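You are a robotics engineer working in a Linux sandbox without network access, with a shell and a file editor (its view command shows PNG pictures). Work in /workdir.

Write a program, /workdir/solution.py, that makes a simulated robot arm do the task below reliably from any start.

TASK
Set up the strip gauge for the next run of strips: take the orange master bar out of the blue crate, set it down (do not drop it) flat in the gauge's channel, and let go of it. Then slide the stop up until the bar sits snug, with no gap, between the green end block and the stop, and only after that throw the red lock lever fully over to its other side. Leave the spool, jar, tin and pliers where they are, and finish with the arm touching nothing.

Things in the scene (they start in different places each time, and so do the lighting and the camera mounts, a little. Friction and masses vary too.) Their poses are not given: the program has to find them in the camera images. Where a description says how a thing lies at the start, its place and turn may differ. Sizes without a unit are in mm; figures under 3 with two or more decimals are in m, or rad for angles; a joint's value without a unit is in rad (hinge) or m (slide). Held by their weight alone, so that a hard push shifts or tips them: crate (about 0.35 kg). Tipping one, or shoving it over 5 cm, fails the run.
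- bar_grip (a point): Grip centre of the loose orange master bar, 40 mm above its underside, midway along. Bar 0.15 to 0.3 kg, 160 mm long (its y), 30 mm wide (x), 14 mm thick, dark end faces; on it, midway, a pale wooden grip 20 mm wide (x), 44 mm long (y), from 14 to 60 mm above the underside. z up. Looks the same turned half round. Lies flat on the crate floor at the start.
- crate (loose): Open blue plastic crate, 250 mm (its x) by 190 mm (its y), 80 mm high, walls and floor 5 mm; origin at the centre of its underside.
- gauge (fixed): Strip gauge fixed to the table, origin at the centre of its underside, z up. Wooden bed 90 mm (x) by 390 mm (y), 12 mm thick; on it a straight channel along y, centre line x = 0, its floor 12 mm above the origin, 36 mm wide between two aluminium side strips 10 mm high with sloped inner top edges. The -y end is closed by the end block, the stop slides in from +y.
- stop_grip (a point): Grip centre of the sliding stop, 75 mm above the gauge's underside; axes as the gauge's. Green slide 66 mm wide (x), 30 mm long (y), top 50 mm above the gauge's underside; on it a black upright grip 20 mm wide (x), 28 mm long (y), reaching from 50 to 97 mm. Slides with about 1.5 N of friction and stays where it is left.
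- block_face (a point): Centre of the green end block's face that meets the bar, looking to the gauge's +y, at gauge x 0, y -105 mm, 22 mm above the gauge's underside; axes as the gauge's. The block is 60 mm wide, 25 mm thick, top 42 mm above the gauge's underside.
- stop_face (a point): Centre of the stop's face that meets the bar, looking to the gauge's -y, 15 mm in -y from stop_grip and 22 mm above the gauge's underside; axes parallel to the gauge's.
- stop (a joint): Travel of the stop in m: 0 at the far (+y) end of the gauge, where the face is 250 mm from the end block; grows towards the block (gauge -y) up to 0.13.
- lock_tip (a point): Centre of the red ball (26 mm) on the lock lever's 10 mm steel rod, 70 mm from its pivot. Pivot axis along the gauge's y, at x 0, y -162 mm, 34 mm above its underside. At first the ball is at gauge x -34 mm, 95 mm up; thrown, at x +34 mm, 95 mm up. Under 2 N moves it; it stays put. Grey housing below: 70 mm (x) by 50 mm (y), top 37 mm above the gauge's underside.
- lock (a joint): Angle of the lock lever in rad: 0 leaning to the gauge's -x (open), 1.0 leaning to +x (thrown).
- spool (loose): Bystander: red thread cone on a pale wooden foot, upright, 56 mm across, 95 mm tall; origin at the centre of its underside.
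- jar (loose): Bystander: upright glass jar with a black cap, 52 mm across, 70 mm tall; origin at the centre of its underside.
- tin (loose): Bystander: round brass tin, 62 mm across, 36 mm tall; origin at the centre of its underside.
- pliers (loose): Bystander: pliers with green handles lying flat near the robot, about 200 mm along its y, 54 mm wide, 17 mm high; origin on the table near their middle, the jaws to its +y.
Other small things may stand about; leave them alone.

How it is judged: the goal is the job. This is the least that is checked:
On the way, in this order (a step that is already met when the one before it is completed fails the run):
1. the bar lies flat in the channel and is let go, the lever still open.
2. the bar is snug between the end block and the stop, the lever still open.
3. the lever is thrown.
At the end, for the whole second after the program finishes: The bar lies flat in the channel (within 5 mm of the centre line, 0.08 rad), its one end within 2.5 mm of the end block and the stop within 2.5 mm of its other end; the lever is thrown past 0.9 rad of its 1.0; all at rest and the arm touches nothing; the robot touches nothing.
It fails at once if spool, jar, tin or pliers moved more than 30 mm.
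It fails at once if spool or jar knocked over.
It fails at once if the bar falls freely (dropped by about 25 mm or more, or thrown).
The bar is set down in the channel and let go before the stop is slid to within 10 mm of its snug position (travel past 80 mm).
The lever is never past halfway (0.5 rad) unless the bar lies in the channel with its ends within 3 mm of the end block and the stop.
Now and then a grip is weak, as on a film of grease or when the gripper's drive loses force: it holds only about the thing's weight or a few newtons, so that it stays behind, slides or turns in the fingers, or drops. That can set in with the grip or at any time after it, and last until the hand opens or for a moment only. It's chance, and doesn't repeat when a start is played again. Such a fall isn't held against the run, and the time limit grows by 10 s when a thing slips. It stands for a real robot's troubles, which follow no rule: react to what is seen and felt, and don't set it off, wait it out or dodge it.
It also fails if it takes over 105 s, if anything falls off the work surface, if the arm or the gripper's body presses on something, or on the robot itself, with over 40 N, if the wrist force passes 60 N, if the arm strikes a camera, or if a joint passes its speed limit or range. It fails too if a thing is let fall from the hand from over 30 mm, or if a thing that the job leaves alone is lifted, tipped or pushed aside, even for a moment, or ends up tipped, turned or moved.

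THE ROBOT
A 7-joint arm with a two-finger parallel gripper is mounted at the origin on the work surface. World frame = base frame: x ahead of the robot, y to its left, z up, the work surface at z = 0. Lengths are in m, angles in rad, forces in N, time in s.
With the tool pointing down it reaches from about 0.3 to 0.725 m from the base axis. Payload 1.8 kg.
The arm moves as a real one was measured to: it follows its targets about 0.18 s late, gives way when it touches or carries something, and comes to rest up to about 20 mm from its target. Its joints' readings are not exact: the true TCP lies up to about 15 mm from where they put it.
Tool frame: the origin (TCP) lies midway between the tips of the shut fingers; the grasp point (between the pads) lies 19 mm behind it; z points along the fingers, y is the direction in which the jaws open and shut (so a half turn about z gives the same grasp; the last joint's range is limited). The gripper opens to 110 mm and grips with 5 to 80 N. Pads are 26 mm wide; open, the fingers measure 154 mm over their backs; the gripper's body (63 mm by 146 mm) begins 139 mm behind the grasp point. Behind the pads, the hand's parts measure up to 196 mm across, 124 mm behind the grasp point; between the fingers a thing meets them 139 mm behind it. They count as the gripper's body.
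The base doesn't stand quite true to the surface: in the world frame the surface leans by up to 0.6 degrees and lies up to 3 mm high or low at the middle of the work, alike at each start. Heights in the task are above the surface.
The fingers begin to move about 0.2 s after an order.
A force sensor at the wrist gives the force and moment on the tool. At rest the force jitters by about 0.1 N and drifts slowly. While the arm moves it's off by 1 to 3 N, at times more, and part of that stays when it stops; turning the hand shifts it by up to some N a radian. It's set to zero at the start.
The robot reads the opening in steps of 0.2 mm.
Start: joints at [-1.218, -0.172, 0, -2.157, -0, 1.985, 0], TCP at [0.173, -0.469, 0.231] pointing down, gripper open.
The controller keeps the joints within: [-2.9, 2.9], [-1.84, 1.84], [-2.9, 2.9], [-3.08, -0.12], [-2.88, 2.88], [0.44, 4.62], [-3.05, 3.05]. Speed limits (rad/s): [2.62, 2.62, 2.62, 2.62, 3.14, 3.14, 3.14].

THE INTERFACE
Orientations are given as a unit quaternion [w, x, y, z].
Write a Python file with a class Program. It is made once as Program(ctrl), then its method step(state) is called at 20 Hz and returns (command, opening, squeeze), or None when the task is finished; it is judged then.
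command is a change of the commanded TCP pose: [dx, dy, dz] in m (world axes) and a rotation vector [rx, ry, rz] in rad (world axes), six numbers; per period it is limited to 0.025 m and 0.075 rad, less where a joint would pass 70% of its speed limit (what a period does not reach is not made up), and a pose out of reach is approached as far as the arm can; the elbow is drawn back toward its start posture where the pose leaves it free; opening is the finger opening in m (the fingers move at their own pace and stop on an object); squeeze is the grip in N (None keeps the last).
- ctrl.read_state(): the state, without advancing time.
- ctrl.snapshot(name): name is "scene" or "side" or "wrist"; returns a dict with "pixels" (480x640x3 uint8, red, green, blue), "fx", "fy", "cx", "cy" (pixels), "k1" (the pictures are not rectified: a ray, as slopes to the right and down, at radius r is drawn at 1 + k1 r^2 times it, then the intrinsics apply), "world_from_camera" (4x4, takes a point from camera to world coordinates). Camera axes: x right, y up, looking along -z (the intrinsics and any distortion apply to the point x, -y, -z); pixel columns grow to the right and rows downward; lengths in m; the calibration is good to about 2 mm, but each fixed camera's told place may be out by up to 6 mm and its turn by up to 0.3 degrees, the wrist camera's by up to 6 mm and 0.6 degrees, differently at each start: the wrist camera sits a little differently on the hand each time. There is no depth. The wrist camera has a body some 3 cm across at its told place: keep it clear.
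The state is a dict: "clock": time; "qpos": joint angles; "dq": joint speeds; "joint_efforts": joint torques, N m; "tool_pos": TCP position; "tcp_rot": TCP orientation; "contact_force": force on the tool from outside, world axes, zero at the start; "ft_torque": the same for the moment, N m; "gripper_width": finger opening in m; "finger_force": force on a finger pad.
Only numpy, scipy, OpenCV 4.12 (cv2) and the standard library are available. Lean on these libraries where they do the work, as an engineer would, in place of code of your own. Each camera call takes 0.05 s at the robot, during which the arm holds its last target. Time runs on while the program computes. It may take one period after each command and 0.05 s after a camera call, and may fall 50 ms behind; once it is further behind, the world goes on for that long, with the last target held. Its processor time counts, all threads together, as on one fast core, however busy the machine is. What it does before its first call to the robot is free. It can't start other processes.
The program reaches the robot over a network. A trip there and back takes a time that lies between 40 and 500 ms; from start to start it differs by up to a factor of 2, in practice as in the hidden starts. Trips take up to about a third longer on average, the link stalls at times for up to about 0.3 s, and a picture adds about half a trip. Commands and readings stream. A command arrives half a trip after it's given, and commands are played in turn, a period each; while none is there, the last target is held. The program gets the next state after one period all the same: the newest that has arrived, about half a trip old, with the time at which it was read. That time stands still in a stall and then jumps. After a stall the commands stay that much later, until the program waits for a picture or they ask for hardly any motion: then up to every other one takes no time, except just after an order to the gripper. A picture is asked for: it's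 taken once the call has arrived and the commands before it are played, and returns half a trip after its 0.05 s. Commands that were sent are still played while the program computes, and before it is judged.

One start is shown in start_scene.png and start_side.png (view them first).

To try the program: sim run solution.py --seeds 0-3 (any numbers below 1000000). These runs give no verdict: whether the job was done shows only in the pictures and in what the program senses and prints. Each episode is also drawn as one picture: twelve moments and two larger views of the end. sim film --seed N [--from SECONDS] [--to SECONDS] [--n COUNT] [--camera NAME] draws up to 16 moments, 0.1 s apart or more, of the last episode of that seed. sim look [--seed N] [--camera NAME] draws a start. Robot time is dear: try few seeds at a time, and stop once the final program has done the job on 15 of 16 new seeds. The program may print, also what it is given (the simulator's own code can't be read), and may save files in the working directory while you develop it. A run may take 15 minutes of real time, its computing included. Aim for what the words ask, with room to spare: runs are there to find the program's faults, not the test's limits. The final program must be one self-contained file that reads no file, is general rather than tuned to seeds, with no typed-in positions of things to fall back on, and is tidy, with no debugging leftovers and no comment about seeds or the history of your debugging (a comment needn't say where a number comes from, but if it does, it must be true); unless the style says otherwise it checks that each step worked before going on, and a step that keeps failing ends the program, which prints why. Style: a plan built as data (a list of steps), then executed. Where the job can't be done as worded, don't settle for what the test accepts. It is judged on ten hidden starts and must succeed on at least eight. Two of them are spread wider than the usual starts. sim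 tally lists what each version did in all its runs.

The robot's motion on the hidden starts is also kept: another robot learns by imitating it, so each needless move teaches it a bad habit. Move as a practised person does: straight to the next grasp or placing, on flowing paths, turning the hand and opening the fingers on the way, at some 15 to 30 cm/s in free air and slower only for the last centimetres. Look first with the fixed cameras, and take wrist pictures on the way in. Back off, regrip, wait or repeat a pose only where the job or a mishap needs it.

```bash
cd /workdir; ls -la; sim --help; nproc; python3 -V
```

View /workdir/start_scene.png

View /workdir/start_side.png

```text
total 828
drwxr-xr-x  3 agent agent   4096 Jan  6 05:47 .
drwxr-xr-x 23 root  root    4096 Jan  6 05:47 ..
drwxr-xr-x  2 agent agent   4096 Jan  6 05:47 pics
-rw-r--r--  1 agent agent 438920 Jan  1  1970 start_scene.png
-rw-r--r--  1 agent agent 389775 Jan  1  1970 start_side.png
usage: sim [-h] {run,look,film,tally} ...

positional arguments:
  {run,look,film,tally}

options:
  -h, --help            show this help message and exit
4
Python 3.13.15
```

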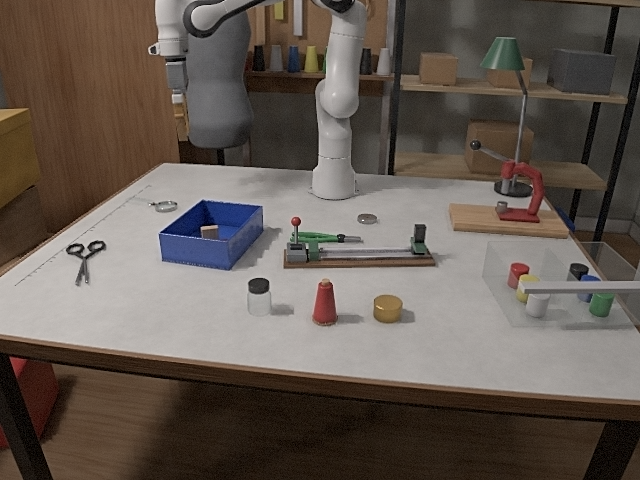

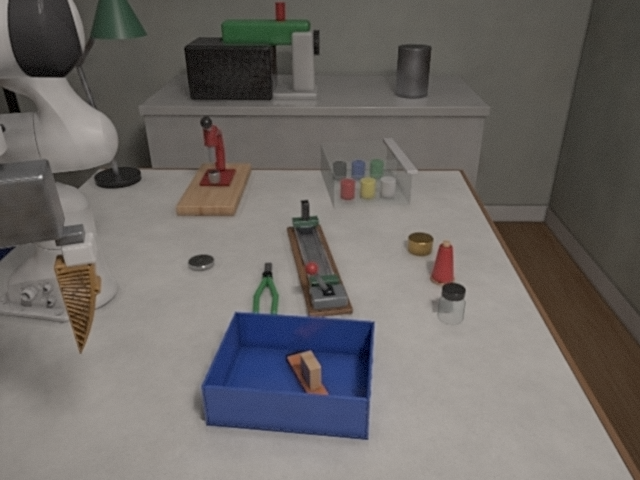

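```bash
cd /workdir; for c in run look film tally; do sim $c --help; done; ls pics; sim tally; sim look --seed 1; sim look --seed 1 --camera wrist; ls pics; python3 -c "import cv2,scipy,numpy;print(cv2.__version__,scipy.__version__,numpy.__version__)"; pip list 2>/dev/null
```

```text
usage: sim run [-h] [--seeds SEEDS] [--film] program

positional arguments:
  program

options:
  -h, --help     show this help message and exit
  --seeds SEEDS
  --film
usage: sim look [-h] [--seed SEED] [--camera CAMERA]

options:
  -h, --help       show this help message and exit
  --seed SEED
  --camera CAMERA
usage: sim film [-h] [--seed SEED] [--from START] [--to STOP] [--n N]
                [--camera CAMERA]

options:
  -h, --help       show this help message and exit
  --seed SEED
  --from START
  --to STOP
  --n N
  --camera CAMERA
usage: sim tally [-h] [program]

positional arguments:
  program

options:
  -h, --help  show this help message and exit
no runs yet
picture: /workdir/pics/look_1.png
picture: /workdir/pics/look_2.png
look_1.png
look_2.png
4.12.0 1.16.1 2.3.5
```

View /workdir/pics/look_1.png

View /workdir/pics/look_2.png

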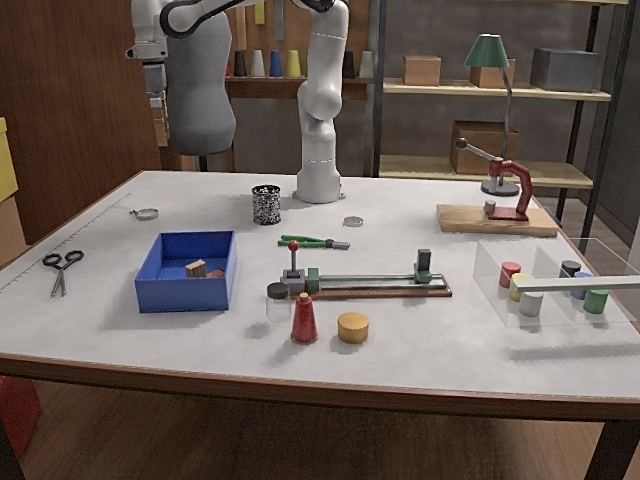

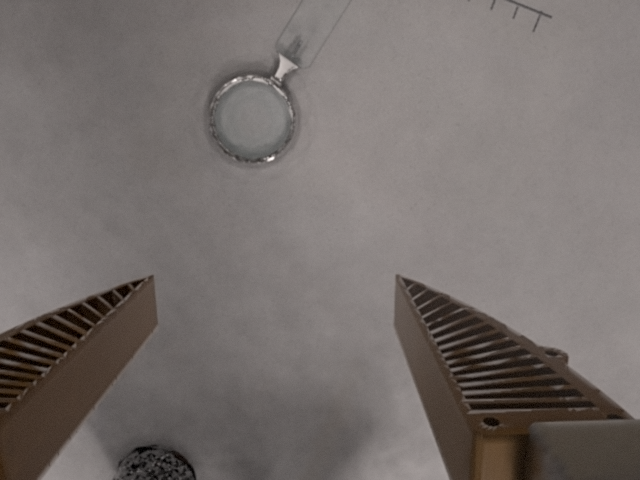

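```bash
cd /workdir; mkdir -p dev data; cat > dev/snap.py <<'E'
import pickle, time, os, numpy as np
class Program:
    def __init__(s, ctrl):
        s.c=ctrl
    def step(s, st):
        d={'st':st}
        for n in ('scene','side','wrist'):
            d[n]=s.c.snapshot(n); print(n, s.c.read_state()['clock'])
        k=len([f for f in os.listdir('/workdir/data') if f.startswith('snap')])
        pickle.dump(d,open('/workdir/data/snap_%d.pkl'%time.time_ns(),'wb'))
        np.set_printoptions(precision=4,suppress=True)
        if k<2:
            print(st)
            for n in ('scene','side','wrist'): print(n,{a:b for a,b in d[n].items() if a!='pixels'})
        return None
E
time sim run dev/snap.py --seeds 0-7; ls data pics
```

```text
seed 0: ran (2.75 s)
  peaks (forces smoothed over 0.04 s; joint_speed as a share of its limit): {'wrist_N': 0.05, 'joint_speed': 0.0}
  printed:
    scene 0.3417
    side 0.825
    wrist 1.3083
seed 1: ran (2.93 s)
  peaks (forces smoothed over 0.04 s; joint_speed as a share of its limit): {'wrist_N': 0.05, 'joint_speed': 0.0}
  printed:
    scene 0.3833
    side 0.9167
    wrist 1.4667
    {'clock': 0.0, 'qpos': array([-1.218 , -0.1727,  0.    , -2.1612,  0.    ,  1.985 , -0.    ]), 'dq': array([-0.0028,  0.    ,  0.0034,  0.0032,  0.0018,  0.0027,  0.0013]), 'joint_efforts': array([  0.0029, -27.3738,  -0.1535,  25.5847,   0.7591,   2.7457,
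             0.051 ]), 'tool_pos': array([ 0.1721, -0.4675,  0.2295]), 'tcp_rot': array([-0.001 ,  0.8202, -0.572 , -0.0014]), 'contact_force': array([0., 0., 0.]), 'ft_torque': array([ 0.0052, -0.012 ,  0.0035]), 'finger_force': 0.0, 'gripper_width': 0.110528}
    scene {'fx': 499.8223912376326, 'fy': 499.8223912376326, 'cx': 324.51515587316396, 'cy': 238.39809297473988, 'k1': -0.1012467049861407, 'world_from_camera': array([[-0.0992, -0.4104,  0.9065,  1.625 ],
           [ 0.9951, -0.0443,  0.0888,  0.1803],
           [ 0.0037,  0.9108,  0.4127,  0.5741],
           [ 0.    ,  0.    ,  0.    ,  1.    ]])}
    side {'fx': 542.7112386154859, 'fy': 542.7112386154859, 'cx': 328.14487876377206, 'cy': 240.78257875335046, 'k1': 0.027016717063617586, 'world_from_camera': array([[ 0.9997,  0.0139,  0.022 ,  0.5506],
           [ 0.0121,  0.499 , -0.8665, -0.9312],
           [-0.023 ,  0.8665,  0.4987,  0.6508],
           [ 0.    ,  0.    ,  0.    ,  1.    ]])}
    wrist {'fx': 505.62787697241345, 'fy': 505.62787697241345, 'cx': 319.11753751406764, 'cy': 242.71826041876454, 'k1': -0.0653469142999143, 'world_from_camera': array([[-0.9385,  0.3353,  0.0819,  0.1848],
           [-0.3452, -0.9117, -0.2229, -0.5473],
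           [-0.0001, -0.2375,  0.9714,  0.4511],
           [ 0.    ,  0.    ,  0.    ,  1.    ]])}
seed 2: ran (2.64 s)
  peaks (forces smoothed over 0.04 s; joint_speed as a share of its limit): {'wrist_N': 0.05, 'joint_speed': 0.0}
  printed:
    scene 0.3167
    side 0.7667
    wrist 1.2083
seed 3: ran (2.33 s)
  peaks (forces smoothed over 0.04 s; joint_speed as a share of its limit): {'wrist_N': 0.05, 'joint_speed': 0.0}
  printed:
    scene 0.25
    side 0.5917
    wrist 0.9333
    {'clock': 0.0, 'qpos': array([-1.218 , -0.1727, -0.    , -2.1612,  0.0001,  1.985 ,  0.    ]), 'dq': array([ 0.0005,  0.002 , -0.0009, -0.0013, -0.0003, -0.0019, -0.0002]), 'joint_efforts': array([  0.0134, -27.3797,  -0.1653,  25.559 ,   0.7513,   2.7489,
             0.0535]), 'tool_pos': array([ 0.1722, -0.4675,  0.2295]), 'tcp_rot': array([-0.001 ,  0.8202, -0.5721, -0.0014]), 'contact_force': array([0., 0., 0.]), 'ft_torque': array([-0.0035, -0.0049, -0.0074]), 'finger_force': 0.0, 'gripper_width': 0.110528}
    scene {'fx': 499.8223912376326, 'fy': 499.8223912376326, 'cx': 324.51515587316396, 'cy': 238.39809297473988, 'k1': -0.1012467049861407, 'world_from_camera': array([[-0.1222, -0.4265,  0.8962,  1.6407],
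           [ 0.9924, -0.0414,  0.1156,  0.1926],
           [-0.0122,  0.9035,  0.4284,  0.5995],
           [ 0.    ,  0.    ,  0.    ,  1.    ]])}
    side {'fx': 542.7112386154859, 'fy': 542.7112386154859, 'cx': 328.14487876377206, 'cy': 240.78257875335046, 'k1': 0.027016717063617586, 'world_from_camera': array([[ 0.9997, -0.0204,  0.015 ,  0.5306],
           [ 0.0231,  0.4916, -0.8705, -0.9218],
           [ 0.0104,  0.8706,  0.4919,  0.637 ],
           [ 0.    ,  0.    ,  0.    ,  1.    ]])}
    wrist {'fx': 505.62787697241345, 'fy': 505.62787697241345, 'cx': 319.11753751406764, 'cy': 242.71826041876454, 'k1': -0.0653469142999143, 'world_from_camera': array([[-0.9385,  0.3353,  0.0819,  0.1848],
           [-0.3452, -0.9117, -0.2229, -0.5473],
           [-0.0001, -0.2375,  0.9714,  0.4511],
           [ 0.    ,  0.    ,  0.    ,  1.    ]])}
seed 4: ran (2.93 s)
  peaks (forces smoothed over 0.04 s; joint_speed as a share of its limit): {'wrist_N': 0.05, 'joint_speed': 0.0}
  printed:
    scene 0.3833
    side 0.925
    wrist 1.4667
seed 5: ran (2.36 s)
  peaks (forces smoothed over 0.04 s; joint_speed as a share of its limit): {'wrist_N': 0.05, 'joint_speed': 0.0}
  printed:
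    scene 0.25
    side 0.6083
    wrist 0.9583
seed 6: ran (2.33 s)
  peaks (forces smoothed over 0.04 s; joint_speed as a share of its limit): {'wrist_N': 0.05, 'joint_speed': 0.0}
  printed:
    scene 0.2417
    side 0.5833
    wrist 0.9333
seed 7: ran (2.45 s)
  peaks (forces smoothed over 0.04 s; joint_speed as a share of its limit): {'wrist_N': 0.05, 'joint_speed': 0.0}
  printed:
    scene 0.275
    side 0.6583
    wrist 1.0417
8 run
data:
snap_1799214479542449890.pkl
snap_1799214480196105754.pkl
snap_1799214480319540250.pkl
snap_1799214480764717630.pkl
snap_1799214487973429447.pkl
snap_1799214488210969685.pkl
snap_1799214488593340900.pkl
snap_1799214488708392265.pkl

pics:
look_1.png
look_2.png

real	0m16.630s
user	0m0.034s
sys	0m0.019s
```

```bash
cd /workdir; cat > dev/mont.py <<'E'
import pickle,glob,cv2,numpy as np
fs=sorted(glob.glob('data/snap*'))
for n in ('scene','side','wrist'):
    ims=[pickle.load(open(f,'rb'))[n]['pixels'][...,::-1] for f in fs]
    cv2.imwrite(f'pics/m_{n}.png',np.vstack([np.hstack(ims[i:i+3]) for i in (0,3)]+[np.hstack(ims[6:8]+[ims[0]*0])]))
E
python3 dev/mont.py
```

View /workdir/pics/m_scene.png

View /workdir/pics/m_side.png

View /workdir/pics/m_wrist.png

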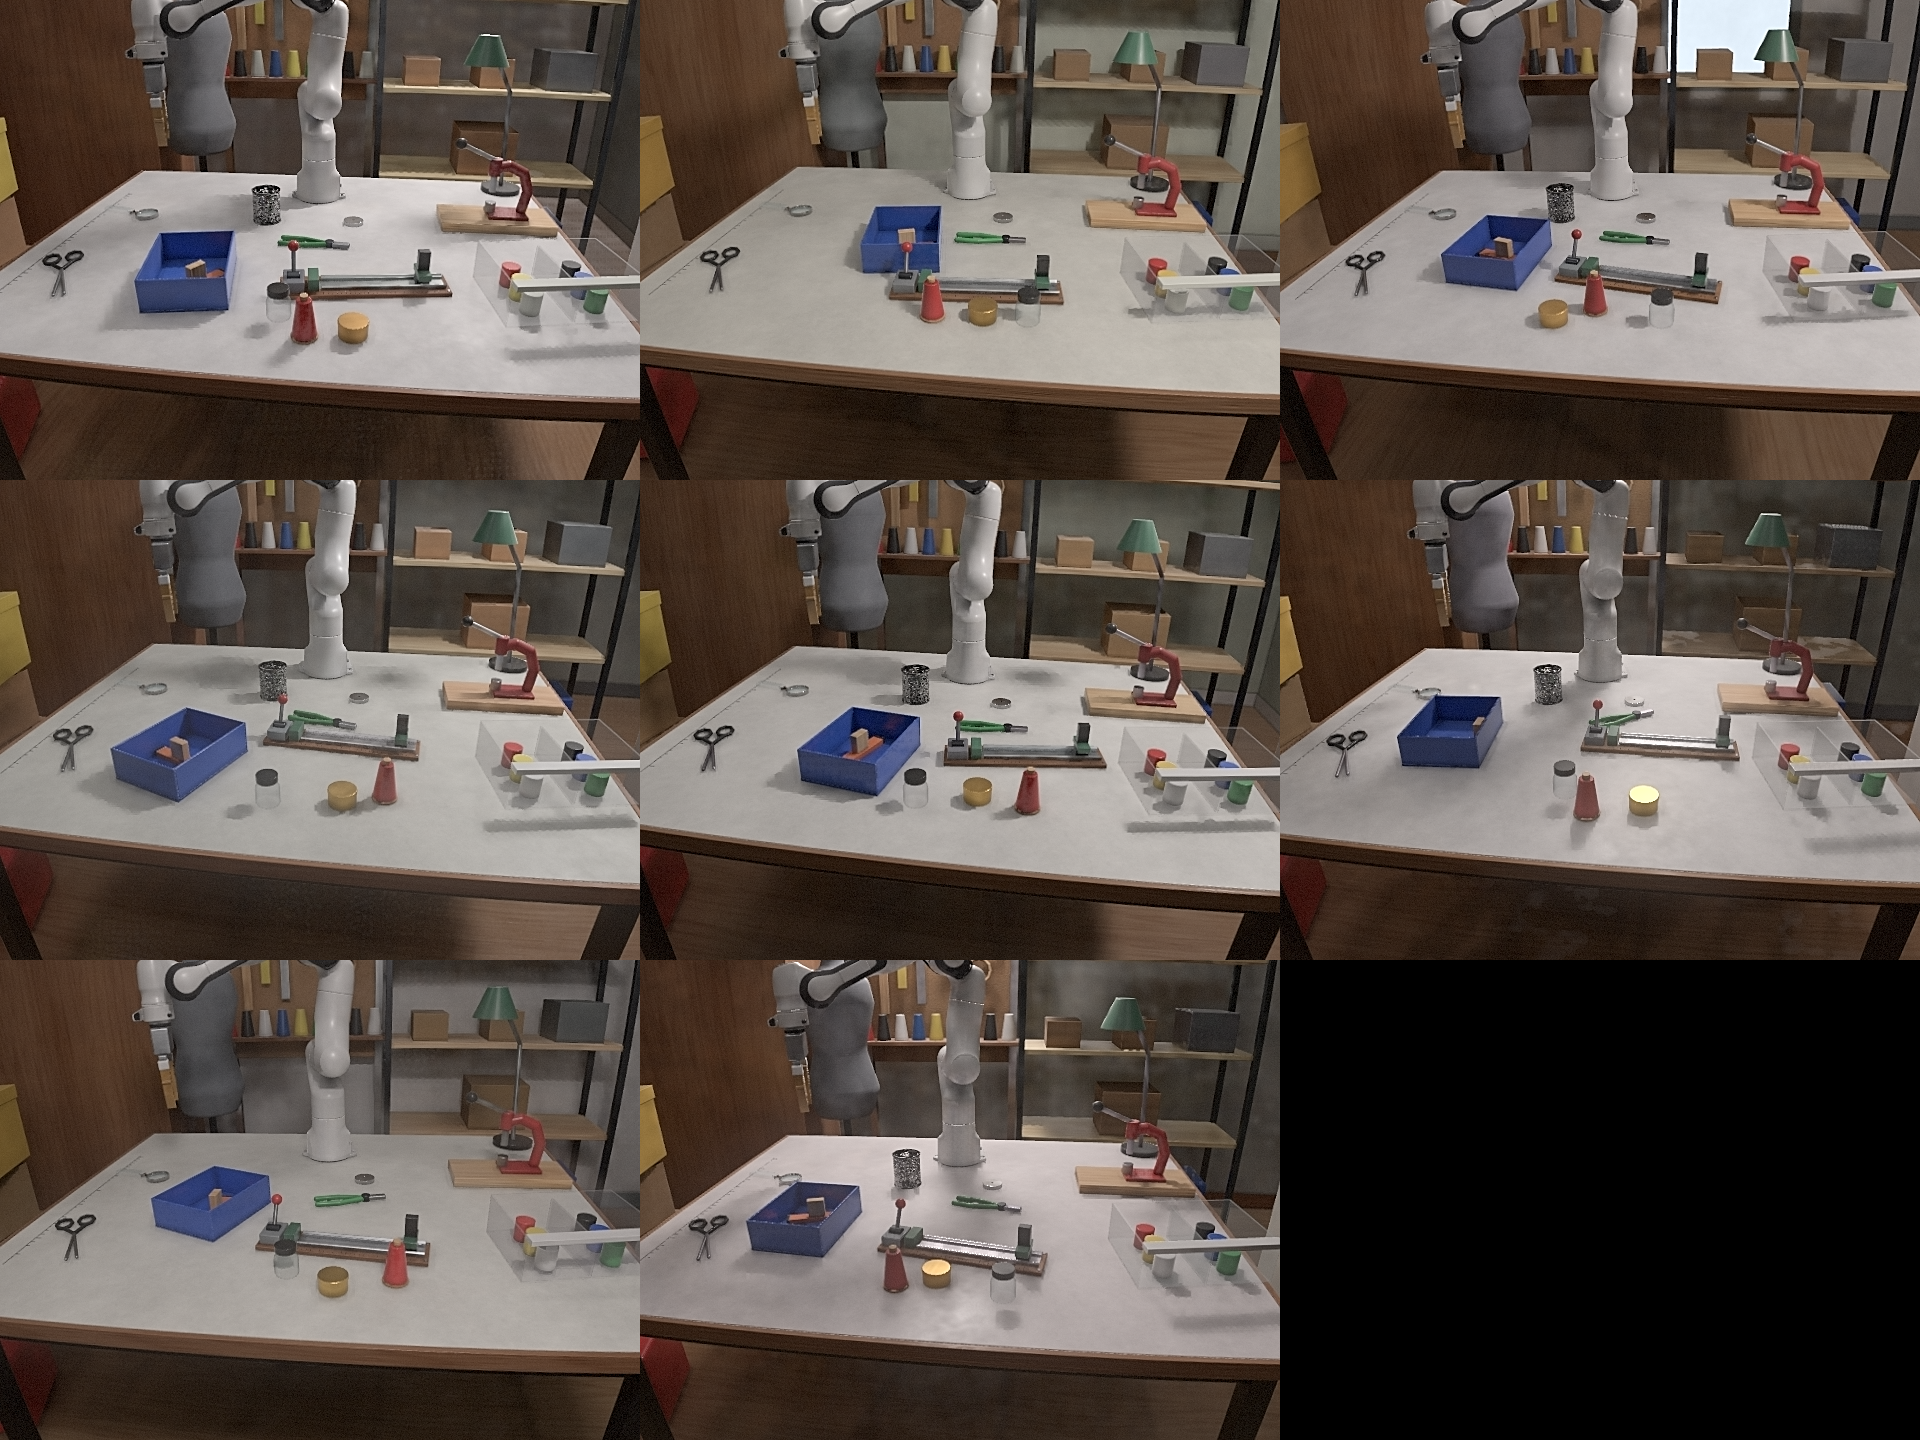

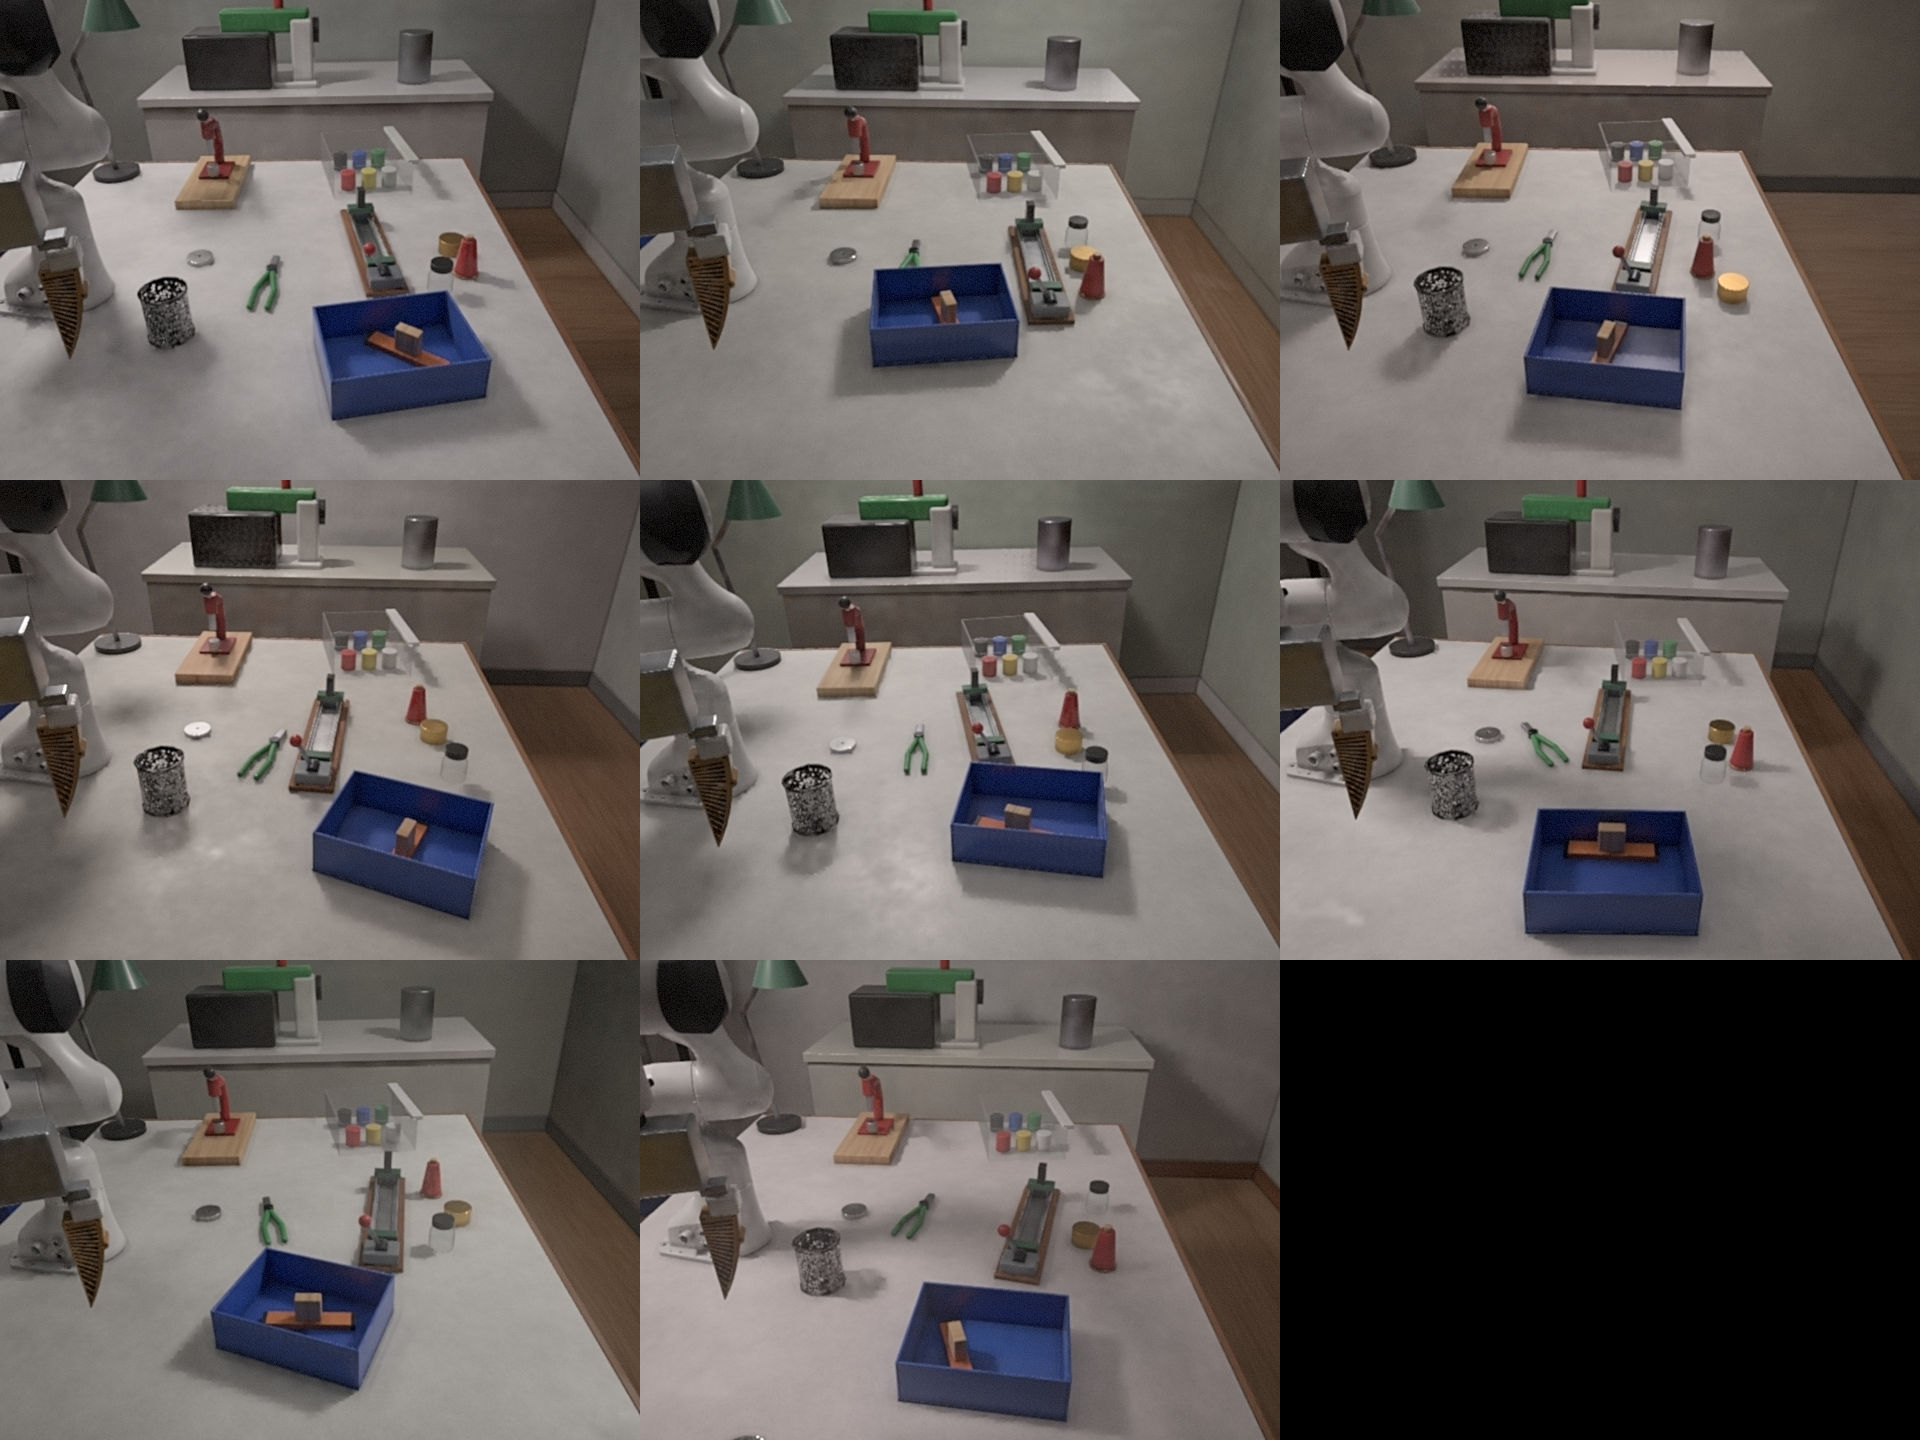

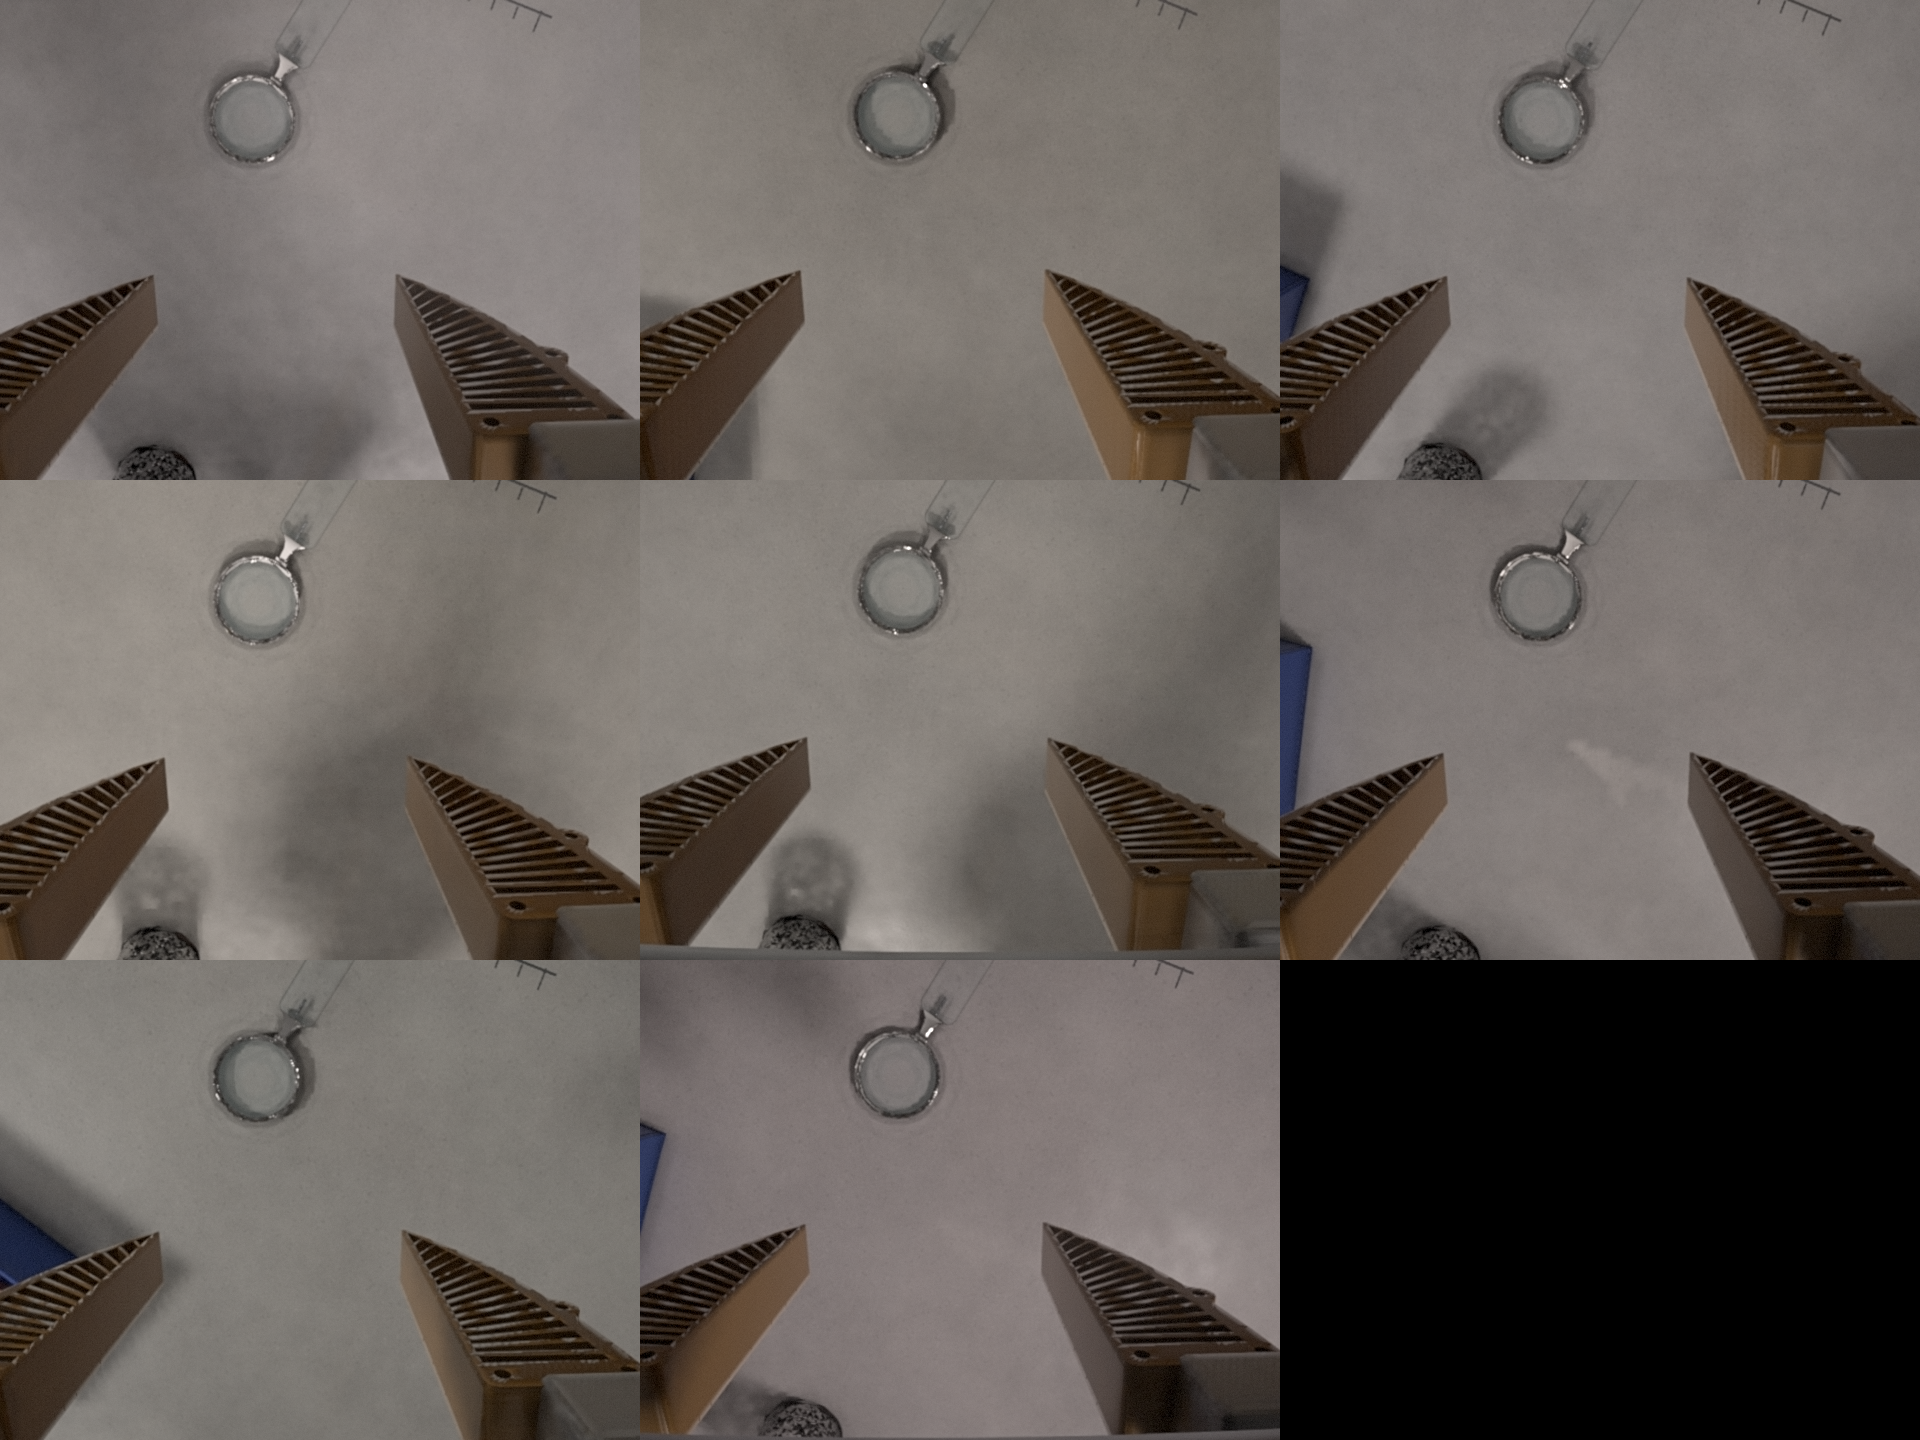

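```bash
cd /workdir; cat > dev/z.py <<'E'
import pickle,glob,cv2,numpy as np
fs=sorted(glob.glob('data/snap*'))
D=[pickle.load(open(f,'rb')) for f in fs]
def crop(i,n,x,y,w,h,s): return cv2.resize(D[i][n]['pixels'][y:y+h,x:x+w,::-1],None,fx=s,fy=s,interpolation=cv2.INTER_CUBIC)
a=np.hstack([crop(0,'scene',250,220,220,130,4),crop(5,'scene',260,200,220,130,4)])
b=np.hstack([crop(0,'side',280,180,220,220,4),crop(3,'side',270,180,220,220,4)])
cv2.imwrite('pics/z.png',np.vstack([a,b]))
E
python3 dev/z.py
```

View /workdir/pics/z.png

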